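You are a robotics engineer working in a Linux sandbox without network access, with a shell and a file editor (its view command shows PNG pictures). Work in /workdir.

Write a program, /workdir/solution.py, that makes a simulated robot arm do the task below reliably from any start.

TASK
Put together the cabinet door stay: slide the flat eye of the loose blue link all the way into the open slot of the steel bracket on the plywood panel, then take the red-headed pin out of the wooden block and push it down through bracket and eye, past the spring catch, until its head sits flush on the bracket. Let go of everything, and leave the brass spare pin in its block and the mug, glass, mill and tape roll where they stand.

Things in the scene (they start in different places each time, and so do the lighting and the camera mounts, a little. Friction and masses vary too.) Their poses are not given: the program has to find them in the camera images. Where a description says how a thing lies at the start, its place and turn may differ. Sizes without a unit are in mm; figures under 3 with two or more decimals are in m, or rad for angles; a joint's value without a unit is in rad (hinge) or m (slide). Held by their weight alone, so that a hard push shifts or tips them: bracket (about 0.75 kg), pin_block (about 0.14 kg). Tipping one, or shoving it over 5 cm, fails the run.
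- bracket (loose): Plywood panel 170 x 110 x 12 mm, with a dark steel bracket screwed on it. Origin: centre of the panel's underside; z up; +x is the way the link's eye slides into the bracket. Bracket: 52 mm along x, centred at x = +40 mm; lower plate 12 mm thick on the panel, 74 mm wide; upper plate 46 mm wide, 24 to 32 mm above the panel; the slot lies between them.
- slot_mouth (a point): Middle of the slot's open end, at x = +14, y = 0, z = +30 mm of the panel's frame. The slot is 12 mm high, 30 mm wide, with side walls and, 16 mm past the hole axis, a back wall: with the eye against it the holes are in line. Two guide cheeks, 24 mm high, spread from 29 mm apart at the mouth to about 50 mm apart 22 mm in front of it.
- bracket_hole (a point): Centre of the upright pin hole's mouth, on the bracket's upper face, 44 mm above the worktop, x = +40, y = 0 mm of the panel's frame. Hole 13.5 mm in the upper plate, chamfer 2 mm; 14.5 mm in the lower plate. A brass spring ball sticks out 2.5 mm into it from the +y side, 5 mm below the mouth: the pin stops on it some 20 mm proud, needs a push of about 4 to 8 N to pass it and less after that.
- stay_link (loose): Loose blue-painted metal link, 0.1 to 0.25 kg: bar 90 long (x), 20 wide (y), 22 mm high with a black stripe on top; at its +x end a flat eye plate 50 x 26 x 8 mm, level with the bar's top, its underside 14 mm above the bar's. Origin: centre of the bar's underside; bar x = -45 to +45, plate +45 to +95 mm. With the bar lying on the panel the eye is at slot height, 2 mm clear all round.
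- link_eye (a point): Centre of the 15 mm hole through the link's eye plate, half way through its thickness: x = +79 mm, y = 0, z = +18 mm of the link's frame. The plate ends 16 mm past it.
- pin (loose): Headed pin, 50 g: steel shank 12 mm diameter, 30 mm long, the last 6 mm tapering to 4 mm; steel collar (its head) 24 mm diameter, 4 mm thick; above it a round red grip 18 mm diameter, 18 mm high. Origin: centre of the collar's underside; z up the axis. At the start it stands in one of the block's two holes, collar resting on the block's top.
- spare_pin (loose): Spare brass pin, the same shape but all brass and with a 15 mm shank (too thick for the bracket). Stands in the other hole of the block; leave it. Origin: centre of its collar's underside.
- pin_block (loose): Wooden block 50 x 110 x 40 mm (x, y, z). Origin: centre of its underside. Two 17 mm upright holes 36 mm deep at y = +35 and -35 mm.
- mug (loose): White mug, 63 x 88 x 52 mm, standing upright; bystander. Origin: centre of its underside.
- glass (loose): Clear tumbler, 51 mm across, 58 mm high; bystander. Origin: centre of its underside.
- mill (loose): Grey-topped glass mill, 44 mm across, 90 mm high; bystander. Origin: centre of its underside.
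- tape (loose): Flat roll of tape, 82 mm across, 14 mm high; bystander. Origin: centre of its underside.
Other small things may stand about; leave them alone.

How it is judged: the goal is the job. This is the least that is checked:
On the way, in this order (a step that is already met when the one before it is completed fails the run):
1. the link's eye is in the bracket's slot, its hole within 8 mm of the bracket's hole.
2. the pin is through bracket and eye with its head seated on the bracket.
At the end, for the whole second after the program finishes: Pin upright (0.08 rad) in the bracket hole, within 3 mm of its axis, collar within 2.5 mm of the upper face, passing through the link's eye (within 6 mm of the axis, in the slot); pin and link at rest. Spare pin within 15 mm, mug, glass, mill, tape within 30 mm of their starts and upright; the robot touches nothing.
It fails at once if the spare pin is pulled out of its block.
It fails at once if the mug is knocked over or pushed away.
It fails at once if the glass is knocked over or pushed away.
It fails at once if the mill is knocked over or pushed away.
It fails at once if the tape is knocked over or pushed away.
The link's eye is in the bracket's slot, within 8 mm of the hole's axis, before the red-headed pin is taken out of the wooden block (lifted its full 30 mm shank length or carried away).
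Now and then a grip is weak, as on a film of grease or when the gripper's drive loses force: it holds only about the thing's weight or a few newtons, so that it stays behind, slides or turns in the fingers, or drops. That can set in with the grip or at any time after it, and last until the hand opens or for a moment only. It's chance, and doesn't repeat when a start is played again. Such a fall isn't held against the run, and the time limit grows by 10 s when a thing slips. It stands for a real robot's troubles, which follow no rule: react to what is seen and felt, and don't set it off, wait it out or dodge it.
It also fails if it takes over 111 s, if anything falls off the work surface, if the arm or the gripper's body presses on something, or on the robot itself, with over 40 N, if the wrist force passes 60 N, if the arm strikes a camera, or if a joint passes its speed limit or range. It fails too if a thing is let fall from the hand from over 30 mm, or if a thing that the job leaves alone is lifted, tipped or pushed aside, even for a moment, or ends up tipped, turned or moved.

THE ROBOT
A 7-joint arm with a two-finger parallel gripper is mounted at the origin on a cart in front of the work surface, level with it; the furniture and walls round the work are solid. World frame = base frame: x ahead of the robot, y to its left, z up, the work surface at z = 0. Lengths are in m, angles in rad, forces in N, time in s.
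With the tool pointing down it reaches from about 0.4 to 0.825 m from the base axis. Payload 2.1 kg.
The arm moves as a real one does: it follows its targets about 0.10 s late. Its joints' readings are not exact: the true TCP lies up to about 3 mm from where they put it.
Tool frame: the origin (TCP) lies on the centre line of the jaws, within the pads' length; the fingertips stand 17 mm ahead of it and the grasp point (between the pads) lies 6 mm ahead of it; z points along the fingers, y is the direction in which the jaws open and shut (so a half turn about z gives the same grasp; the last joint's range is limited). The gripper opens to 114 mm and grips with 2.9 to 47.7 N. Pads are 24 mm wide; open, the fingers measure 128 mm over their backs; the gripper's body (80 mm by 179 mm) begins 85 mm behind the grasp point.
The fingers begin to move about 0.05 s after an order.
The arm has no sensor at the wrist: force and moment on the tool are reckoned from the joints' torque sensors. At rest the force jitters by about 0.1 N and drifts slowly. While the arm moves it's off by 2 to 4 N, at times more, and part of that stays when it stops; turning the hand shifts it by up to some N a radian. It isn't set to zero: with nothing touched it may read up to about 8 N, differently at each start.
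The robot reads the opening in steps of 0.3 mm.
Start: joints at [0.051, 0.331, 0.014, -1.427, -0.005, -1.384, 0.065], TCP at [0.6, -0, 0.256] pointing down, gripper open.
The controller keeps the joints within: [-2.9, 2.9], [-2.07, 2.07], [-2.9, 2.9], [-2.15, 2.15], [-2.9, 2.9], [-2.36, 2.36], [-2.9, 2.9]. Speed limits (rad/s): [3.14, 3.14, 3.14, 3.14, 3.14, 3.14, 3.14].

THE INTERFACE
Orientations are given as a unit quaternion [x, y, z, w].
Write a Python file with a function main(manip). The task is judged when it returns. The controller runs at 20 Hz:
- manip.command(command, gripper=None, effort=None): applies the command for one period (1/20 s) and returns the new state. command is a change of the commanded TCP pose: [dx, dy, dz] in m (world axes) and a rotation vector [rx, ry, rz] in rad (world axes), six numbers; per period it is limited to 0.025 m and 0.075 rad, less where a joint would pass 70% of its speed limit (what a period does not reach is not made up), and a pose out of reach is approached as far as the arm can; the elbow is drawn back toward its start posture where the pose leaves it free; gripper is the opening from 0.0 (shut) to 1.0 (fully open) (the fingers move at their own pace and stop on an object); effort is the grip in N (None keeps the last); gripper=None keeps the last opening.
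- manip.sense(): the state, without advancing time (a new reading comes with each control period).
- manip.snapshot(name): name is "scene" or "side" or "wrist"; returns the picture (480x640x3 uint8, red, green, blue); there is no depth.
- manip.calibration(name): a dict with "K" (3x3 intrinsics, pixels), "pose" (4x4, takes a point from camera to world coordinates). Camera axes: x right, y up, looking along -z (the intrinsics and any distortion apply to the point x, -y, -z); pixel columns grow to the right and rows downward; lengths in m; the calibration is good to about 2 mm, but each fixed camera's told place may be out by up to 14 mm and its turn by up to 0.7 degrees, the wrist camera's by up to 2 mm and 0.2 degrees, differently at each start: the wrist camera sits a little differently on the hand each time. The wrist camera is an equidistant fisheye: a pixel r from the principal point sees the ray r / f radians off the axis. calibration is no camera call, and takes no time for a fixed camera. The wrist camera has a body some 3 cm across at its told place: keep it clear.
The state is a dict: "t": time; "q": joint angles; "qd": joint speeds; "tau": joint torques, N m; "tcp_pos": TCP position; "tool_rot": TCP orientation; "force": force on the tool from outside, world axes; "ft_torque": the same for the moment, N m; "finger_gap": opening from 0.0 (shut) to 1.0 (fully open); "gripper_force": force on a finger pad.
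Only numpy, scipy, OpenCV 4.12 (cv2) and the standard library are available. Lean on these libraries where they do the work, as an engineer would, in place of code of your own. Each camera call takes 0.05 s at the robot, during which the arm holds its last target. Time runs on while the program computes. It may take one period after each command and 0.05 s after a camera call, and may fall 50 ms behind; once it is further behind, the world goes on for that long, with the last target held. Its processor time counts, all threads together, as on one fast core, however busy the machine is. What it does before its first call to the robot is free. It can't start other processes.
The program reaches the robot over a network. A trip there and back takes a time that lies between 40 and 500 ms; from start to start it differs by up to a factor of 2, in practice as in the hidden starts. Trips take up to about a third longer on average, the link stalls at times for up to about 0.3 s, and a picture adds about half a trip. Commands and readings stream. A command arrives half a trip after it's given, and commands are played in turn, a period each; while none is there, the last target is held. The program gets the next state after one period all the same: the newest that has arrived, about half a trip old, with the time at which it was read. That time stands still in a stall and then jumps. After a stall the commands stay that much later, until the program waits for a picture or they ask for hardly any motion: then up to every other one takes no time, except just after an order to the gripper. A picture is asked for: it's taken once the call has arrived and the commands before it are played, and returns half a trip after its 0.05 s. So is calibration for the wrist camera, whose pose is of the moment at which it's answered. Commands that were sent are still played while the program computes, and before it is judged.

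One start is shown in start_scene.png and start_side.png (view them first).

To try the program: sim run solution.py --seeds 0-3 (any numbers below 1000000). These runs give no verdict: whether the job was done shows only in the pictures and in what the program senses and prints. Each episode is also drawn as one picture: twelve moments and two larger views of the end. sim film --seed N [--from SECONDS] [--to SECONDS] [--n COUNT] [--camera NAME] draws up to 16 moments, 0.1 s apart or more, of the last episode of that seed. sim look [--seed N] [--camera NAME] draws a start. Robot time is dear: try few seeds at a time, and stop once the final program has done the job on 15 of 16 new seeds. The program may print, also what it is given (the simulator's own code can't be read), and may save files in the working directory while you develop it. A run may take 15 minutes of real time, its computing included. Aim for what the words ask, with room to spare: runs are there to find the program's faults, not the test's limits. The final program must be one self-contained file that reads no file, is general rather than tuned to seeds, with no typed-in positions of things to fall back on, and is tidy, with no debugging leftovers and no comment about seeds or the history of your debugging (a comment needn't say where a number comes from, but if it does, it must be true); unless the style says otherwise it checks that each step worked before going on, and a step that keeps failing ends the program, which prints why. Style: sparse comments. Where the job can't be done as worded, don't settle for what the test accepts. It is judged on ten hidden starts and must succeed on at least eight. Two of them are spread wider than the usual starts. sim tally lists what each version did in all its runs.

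```bash
cd /workdir; ls -la; sim --help; nproc; python3 -c "import sys,numpy,scipy,cv2;print(sys.version,numpy.__version__,scipy.__version__,cv2.__version__)"
```

View /workdir/start_scene.png

View /workdir/start_side.png

```text
total 820
drwxr-xr-x  3 agent agent   4096 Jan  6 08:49 .
drwxr-xr-x 23 root  root    4096 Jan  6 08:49 ..
drwxr-xr-x  2 agent agent   4096 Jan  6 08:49 pics
-rw-r--r--  1 agent agent 382679 Jan  1  1970 start_scene.png
-rw-r--r--  1 agent agent 441651 Jan  1  1970 start_side.png
usage: sim [-h] {run,look,film,tally} ...

positional arguments:
  {run,look,film,tally}

options:
  -h, --help            show this help message and exit
4
3.13.15 (main, Aug  5 2026, 12:25:43) [GCC 15.3.0] 2.3.5 1.16.1 4.12.0
```

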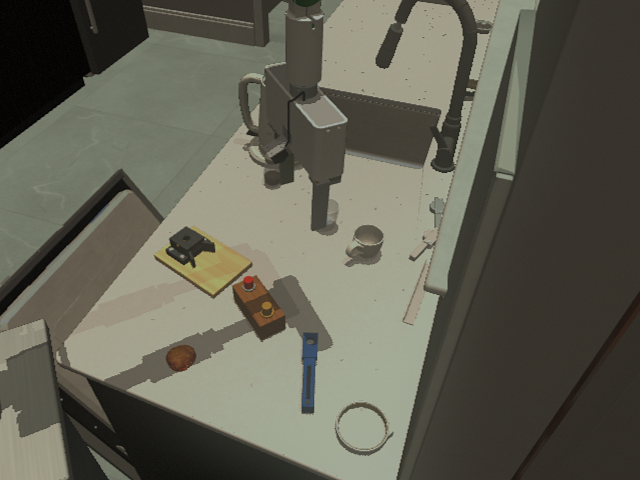

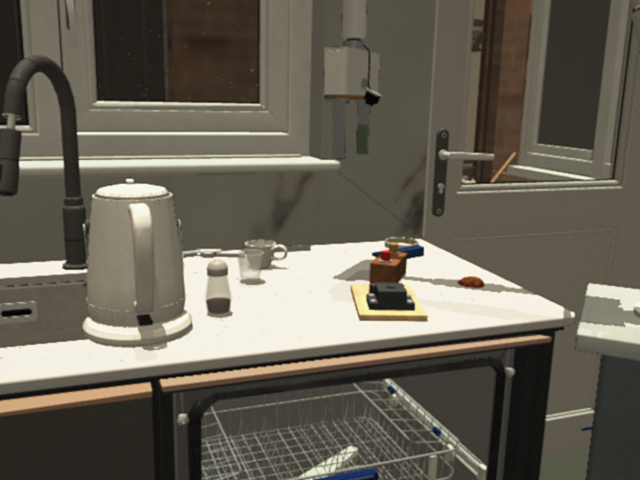

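```bash
cd /workdir; for c in run look film tally; do sim $c --help; done; ls pics; sim tally
```

```bash
cd /workdir; time sim look --seed 1; sim look --seed 1 --camera wrist; ls -la pics
```

```text
usage: sim run [-h] [--seeds SEEDS] [--film] program

positional arguments:
  program

options:
  -h, --help     show this help message and exit
  --seeds SEEDS
  --film
usage: sim look [-h] [--seed SEED] [--camera CAMERA]

options:
  -h, --help       show this help message and exit
  --seed SEED
  --camera CAMERA
usage: sim film [-h] [--seed SEED] [--from START] [--to STOP] [--n N]
                [--camera CAMERA]

options:
  -h, --help       show this help message and exit
  --seed SEED
  --from START
  --to STOP
  --n N
  --camera CAMERA
usage: sim tally [-h] [program]

positional arguments:
  program

options:
  -h, --help  show this help message and exit
no runs yet
```

```text
picture: /workdir/pics/look_1.png
picture: /workdir/pics/look_2.png
total 732
drwxr-xr-x 2 agent agent   4096 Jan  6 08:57 .
drwxr-xr-x 3 agent agent   4096 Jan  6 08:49 ..
-rw-r--r-- 1 agent agent 387832 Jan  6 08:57 look_1.png
-rw-r--r-- 1 agent agent 351300 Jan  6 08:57 look_2.png

real	0m5.154s
user	0m0.028s
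sys	0m0.004s
```

View /workdir/pics/look_1.png

View /workdir/pics/look_2.png

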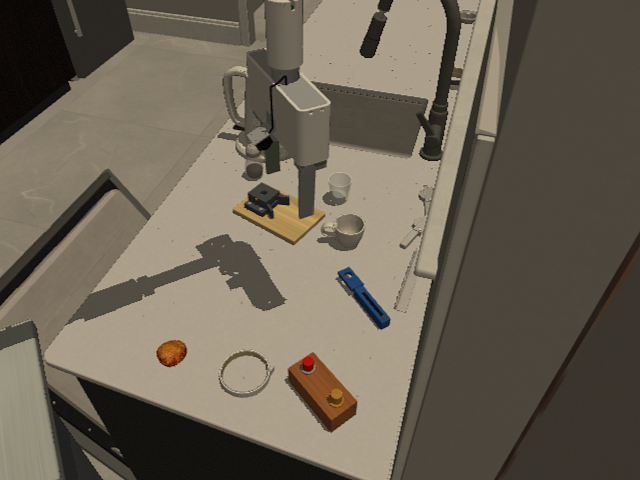

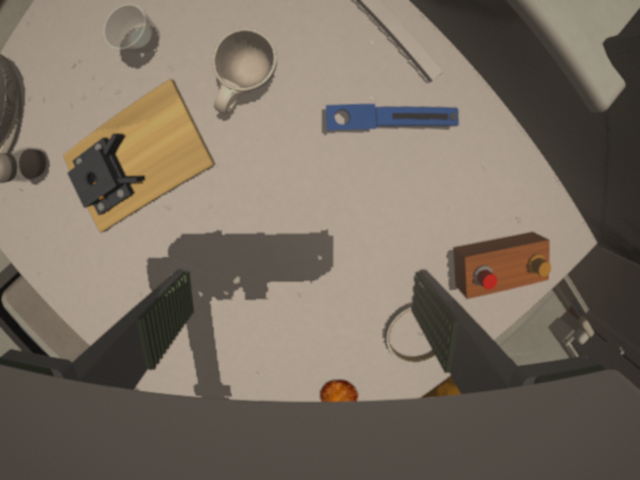

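```bash
cd /workdir; mkdir -p dev; for s in 2 3 4 5 6 7 8 9 10 11 12 13; do sim look --seed $s --camera scene; sim look --seed $s --camera wrist; done >/dev/null; ls pics
cat > dev/probe.py <<'E'
import numpy as np, pickle, time
np.set_printoptions(precision=4,suppress=True,linewidth=150)
def main(m):
    s=m.sense(); print(s)
    for n in ('scene','side','wrist'):
        c=m.calibration(n); print(n,c, m.sense()['t'])
        m.snapshot(n); print(m.sense()['t'])
    for i in range(14):
        s=m.command([0,0,-0.005 if i<4 else 0,0,0,0]); print(s['t'],s['tcp_pos'],s['force'])
E
sim run dev/probe.py --seeds 1
```

```text
look_1.png
look_10.png
look_11.png
look_12.png
look_13.png
look_14.png
look_15.png
look_16.png
look_17.png
look_18.png
look_19.png
look_2.png
look_20.png
look_21.png
look_22.png
look_23.png
look_24.png
look_25.png
look_26.png
look_3.png
look_4.png
look_5.png
look_6.png
look_7.png
look_8.png
look_9.png
seed 1: ran (3.33 s)
  peaks (forces smoothed over 0.04 s; joint_speed as a share of its limit): {'wrist_N': 0.7, 'joint_speed': 0.07}
  printed:
    {'t': 0.0, 'q': array([ 0.0497,  0.3348,  0.0173, -1.4314, -0.0001, -1.3837,  0.0655]), 'qd': array([-0.0014,  0.0037,  0.0022, -0.0026,  0.0035, -0.0013,  0.0003]), 'tau': array([  2.1283, -19.592 ,   1.0517,  10.5955,   0.051 ,  -0.1066,  -0.1919]), 'tcp_pos': array([0.5986, 0.0023, 0.2509]), 'tool_rot': array([ 1.    ,  0.0003, -0.0043, -0.0025]), 'force': array([-0.3229, -3.1527, -0.7548]), 'ft_torque': array([-0.0632,  0.063 , -0.2566]), 'gripper_force': 0.0, 'finger_gap': 1.0000176149374669}
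    scene {'K': array([[534.4063,   0.    , 313.9265],
           [  0.    , 534.4063, 240.6639],
           [  0.    ,   0.    ,   1.    ]]), 'pose': array([[ 0.887 ,  0.3233, -0.3298,  0.3347],
           [-0.4618,  0.6172, -0.6371, -0.6041],
           [-0.0024,  0.7173,  0.6967,  0.766 ],
           [ 0.    ,  0.    ,  0.    ,  1.    ]])} 0.0
    0.2417
    side {'K': array([[666.834 ,   0.    , 313.8878],
           [  0.    , 666.834 , 246.8104],
           [  0.    ,   0.    ,   1.    ]]), 'pose': array([[-0.9199,  0.0909, -0.3815,  0.1206],
           [-0.3922, -0.2248,  0.892 ,  1.2147],
           [-0.0047,  0.9701,  0.2425,  0.3705],
           [ 0.    ,  0.    ,  0.    ,  1.    ]])} 0.2417
    0.5917
    wrist {'K': array([[382.2416,   0.    , 316.043 ],
           [  0.    , 382.2416, 238.2314],
           [  0.    ,   0.    ,   1.    ]]), 'pose': array([[ 0.0004,  0.9684,  0.2496,  0.6706],
           [-1.    ,  0.0016, -0.0046, -0.0052],
           [-0.0049, -0.2496,  0.9683,  0.4124],
           [ 0.    ,  0.    ,  0.    ,  1.    ]])} 0.775
    1.1167
    1.1667 [0.5986 0.0024 0.2509] [-0.5665 -2.2788 -0.7774]
    1.2167 [0.5986 0.0024 0.2509] [-0.5234 -2.4512 -0.6438]
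    1.275 [0.5986 0.0024 0.2509] [-0.4995 -2.3827 -0.6456]
    1.3167 [0.5986 0.0024 0.2509] [-0.5325 -2.3935 -0.5485]
    1.375 [0.5986 0.0024 0.2509] [-0.739  -2.4226 -0.2714]
    1.4167 [0.5992 0.0023 0.2502] [-0.5035 -2.4715  0.1972]
    1.475 [0.5998 0.002  0.2468] [ 0.1676 -2.1351  1.1456]
    1.5167 [0.5998 0.0017 0.2434] [ 0.33   -2.7131  1.116 ]
    1.575 [0.5996 0.0013 0.2381] [ 1.0436 -1.2997 -0.4031]
    1.625 [0.5993 0.0009 0.2356] [ 1.042  -1.4597 -0.2133]
    1.6667 [0.5995 0.0006 0.2351] [ 0.6766 -1.7182 -0.0883]
    1.7167 [0.5998 0.0004 0.2352] [ 0.5586 -1.8711  0.3298]
    1.7667 [0.5998 0.0003 0.2352] [ 0.3304 -1.8531  0.0453]
    1.825 [0.5999 0.0002 0.2352] [-0.3848 -1.6772 -0.0209]
seed 1 drawn, picture: /workdir/pics/film_1_1.png
1 run
```

```bash
cd /workdir; cat > dev/mont.py <<'E'
import sys,cv2,numpy as np
def mont(ims,cols,scale=1.0):
    ims=[cv2.resize(i,None,fx=scale,fy=scale,interpolation=cv2.INTER_AREA if scale<1 else cv2.INTER_CUBIC) for i in ims]
    while len(ims)%cols: ims.append(np.zeros_like(ims[0]))
    return np.vstack([np.hstack(ims[i:i+cols]) for i in range(0,len(ims),cols)])
if __name__=='__main__':
    cv2.imwrite(sys.argv[1],mont([cv2.imread(f) for f in sys.argv[4:]],int(sys.argv[2]),float(sys.argv[3])))
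E
python3 dev/mont.py dev/a.png 4 0.75 $(for i in $(seq 3 2 25); do echo pics/look_$i.png; done)
python3 dev/mont.py dev/b.png 4 0.75 $(for i in $(seq 4 2 26); do echo pics/look_$i.png; done)
```

View /workdir/dev/a.png

View /workdir/dev/b.png

View /workdir/pics/film_1_1.png

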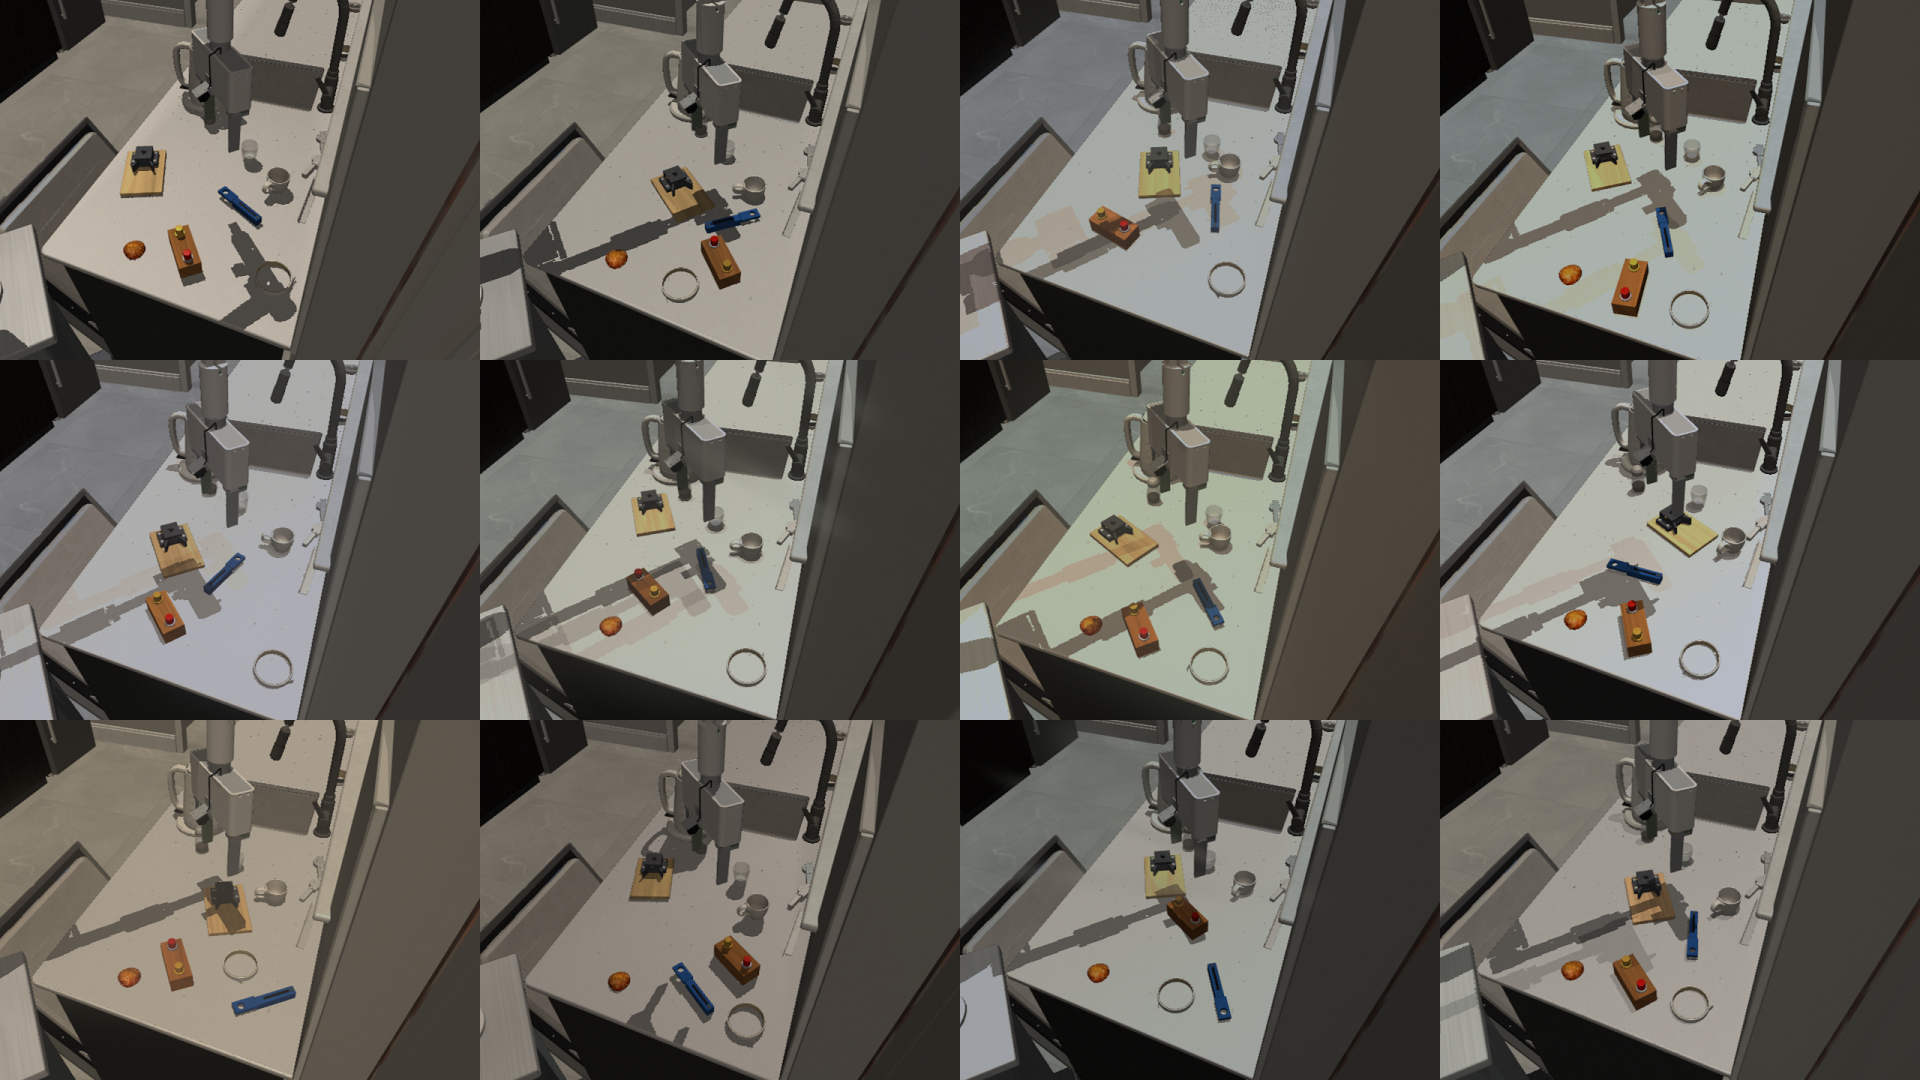

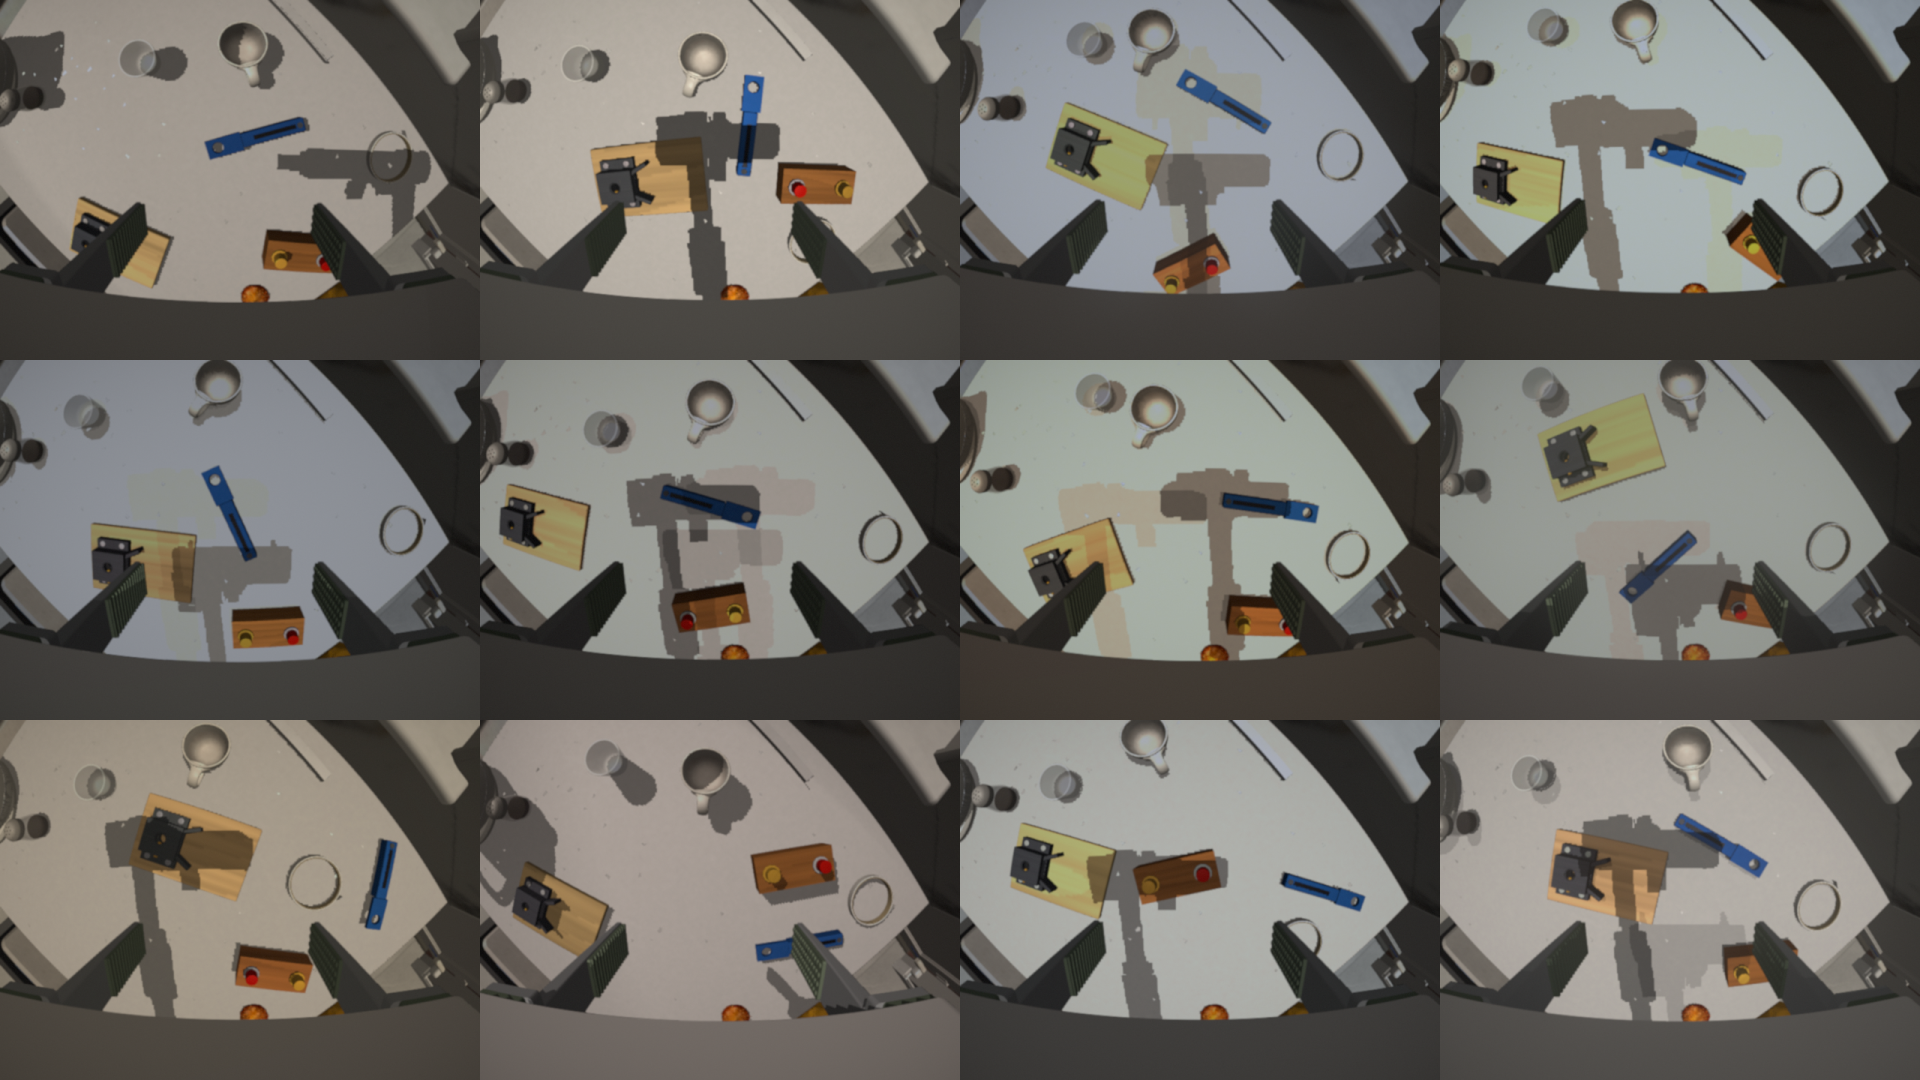

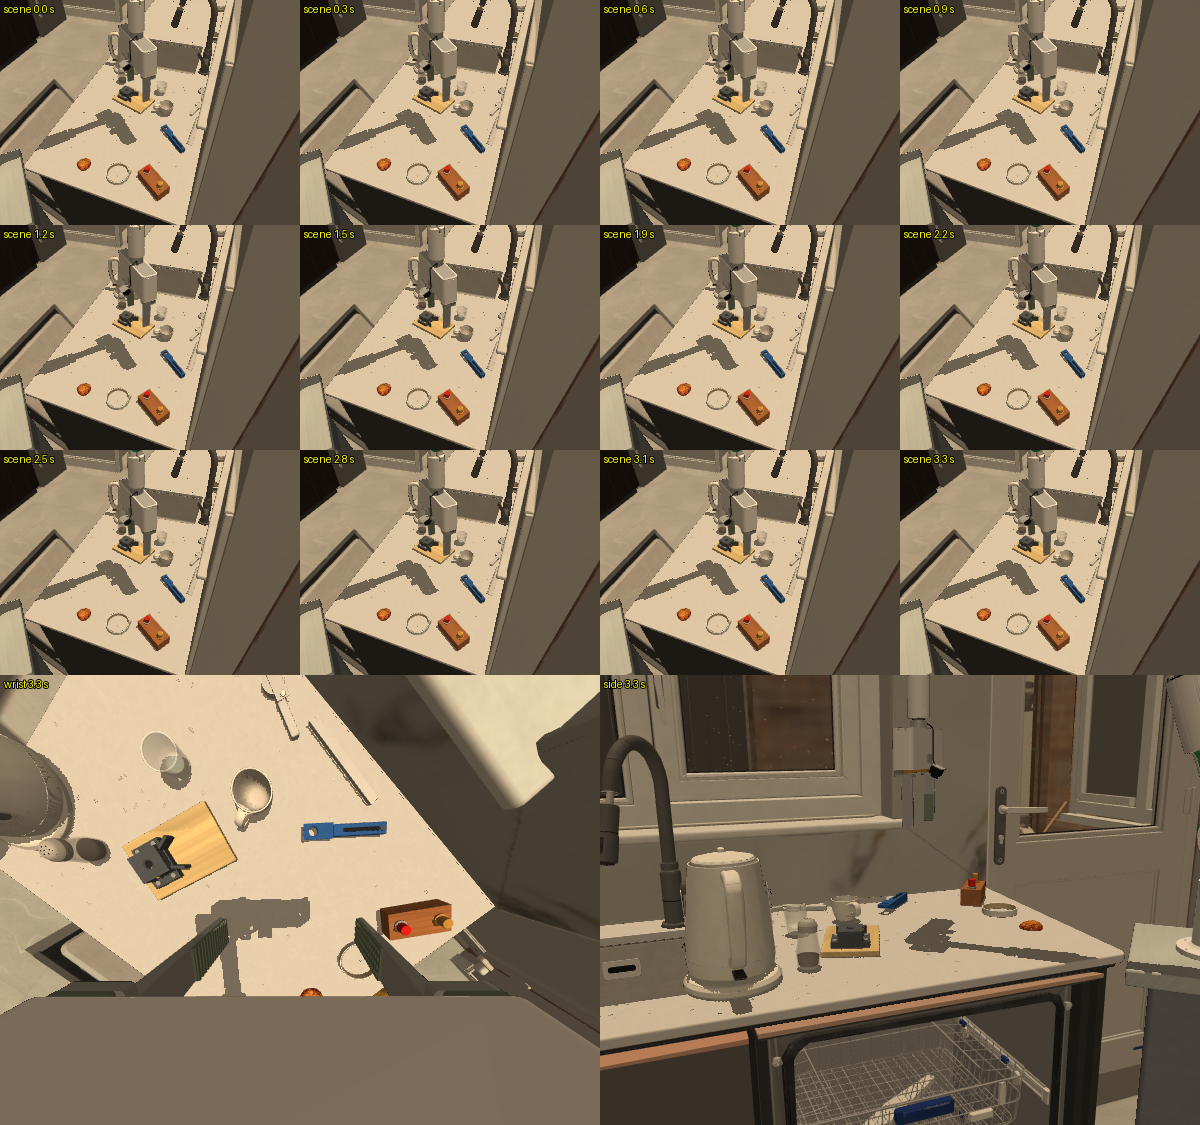

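```bash
cd /workdir; mkdir -p dev/looks; for k in $(seq 1 13); do cp pics/look_$((2*k-1)).png dev/looks/scene_$k.png; cp pics/look_$((2*k)).png dev/looks/wrist_$k.png; done
cat > dev/rect.py <<'E'
import cv2,numpy as np
from mont import mont
Kw=np.array([[382.2416,0,316.043],[0,382.2416,238.2314],[0,0,1]])
Tw=np.array([[0.0004,0.9684,0.2496,0.6706],[-1,0.0016,-0.0046,-0.0052],[-0.0049,-0.2496,0.9683,0.4124],[0,0,0,1]])
Ks=np.array([[534.4063,0,313.9265],[0,534.4063,240.6639],[0,0,1]])
Ts=np.array([[0.887,0.3233,-0.3298,0.3347],[-0.4618,0.6172,-0.6371,-0.6041],[-0.0024,0.7173,0.6967,0.766],[0,0,0,1]])
Kd=np.array([[666.834,0,313.8878],[0,666.834,246.8104],[0,0,1]])
Td=np.array([[-0.9199,0.0909,-0.3815,0.1206],[-0.3922,-0.2248,0.892,1.2147],[-0.0047,0.9701,0.2425,0.3705],[0,0,0,1]])
def proj(P,K,T,fish):
    c=(P-T[:3,3])@T[:3,:3]*[1,-1,-1]
    if fish:
        r=np.hypot(c[...,0],c[...,1]); s=np.arctan2(r,c[...,2])/r
    else: s=1/c[...,2]
    return c[...,:2]*s[...,None]*K[0,0]+K[:2,2]
def ortho(im,K,T,fish,z=0):
    x=np.arange(1.0,0.25,-0.001);y=np.arange(0.5,-0.5,-0.001)
    X,Y=np.meshgrid(x,y,indexing='ij')
    uv=proj(np.dstack([X,Y,X*0+z]),K,T,fish).astype(np.float32)
    o=cv2.remap(im,uv,None,cv2.INTER_LINEAR)
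    for i in range(0,750,100): cv2.line(o,(0,i),(999,i),(0,255,0)); cv2.putText(o,'%.1f'%(1-i/1000),(0,i+12),0,0.5,(0,255,255))
    for i in range(0,1000,100): cv2.line(o,(i,0),(i,999),(0,255,0)); cv2.putText(o,'%.1f'%(.5-i/1000),(i,745),0,0.5,(0,255,255))
    return o
if __name__=='__main__':
    cv2.imwrite('a.png',mont([ortho(cv2.imread('looks/wrist_1.png'),Kw,Tw,1),ortho(cv2.imread('looks/scene_1.png'),Ks,Ts,0)],2))
    cv2.imwrite('b.png',mont([cv2.imread(f'looks/wrist_{k}.png')[y:y+160,x:x+200] for k,x,y in ((1,40,70),(3,130,150),(4,100,120),(10,160,90),(1,290,50),(1,420,190))],3,3))
E
cd dev; python3 rect.py
```

View /workdir/dev/a.png

View /workdir/dev/b.png

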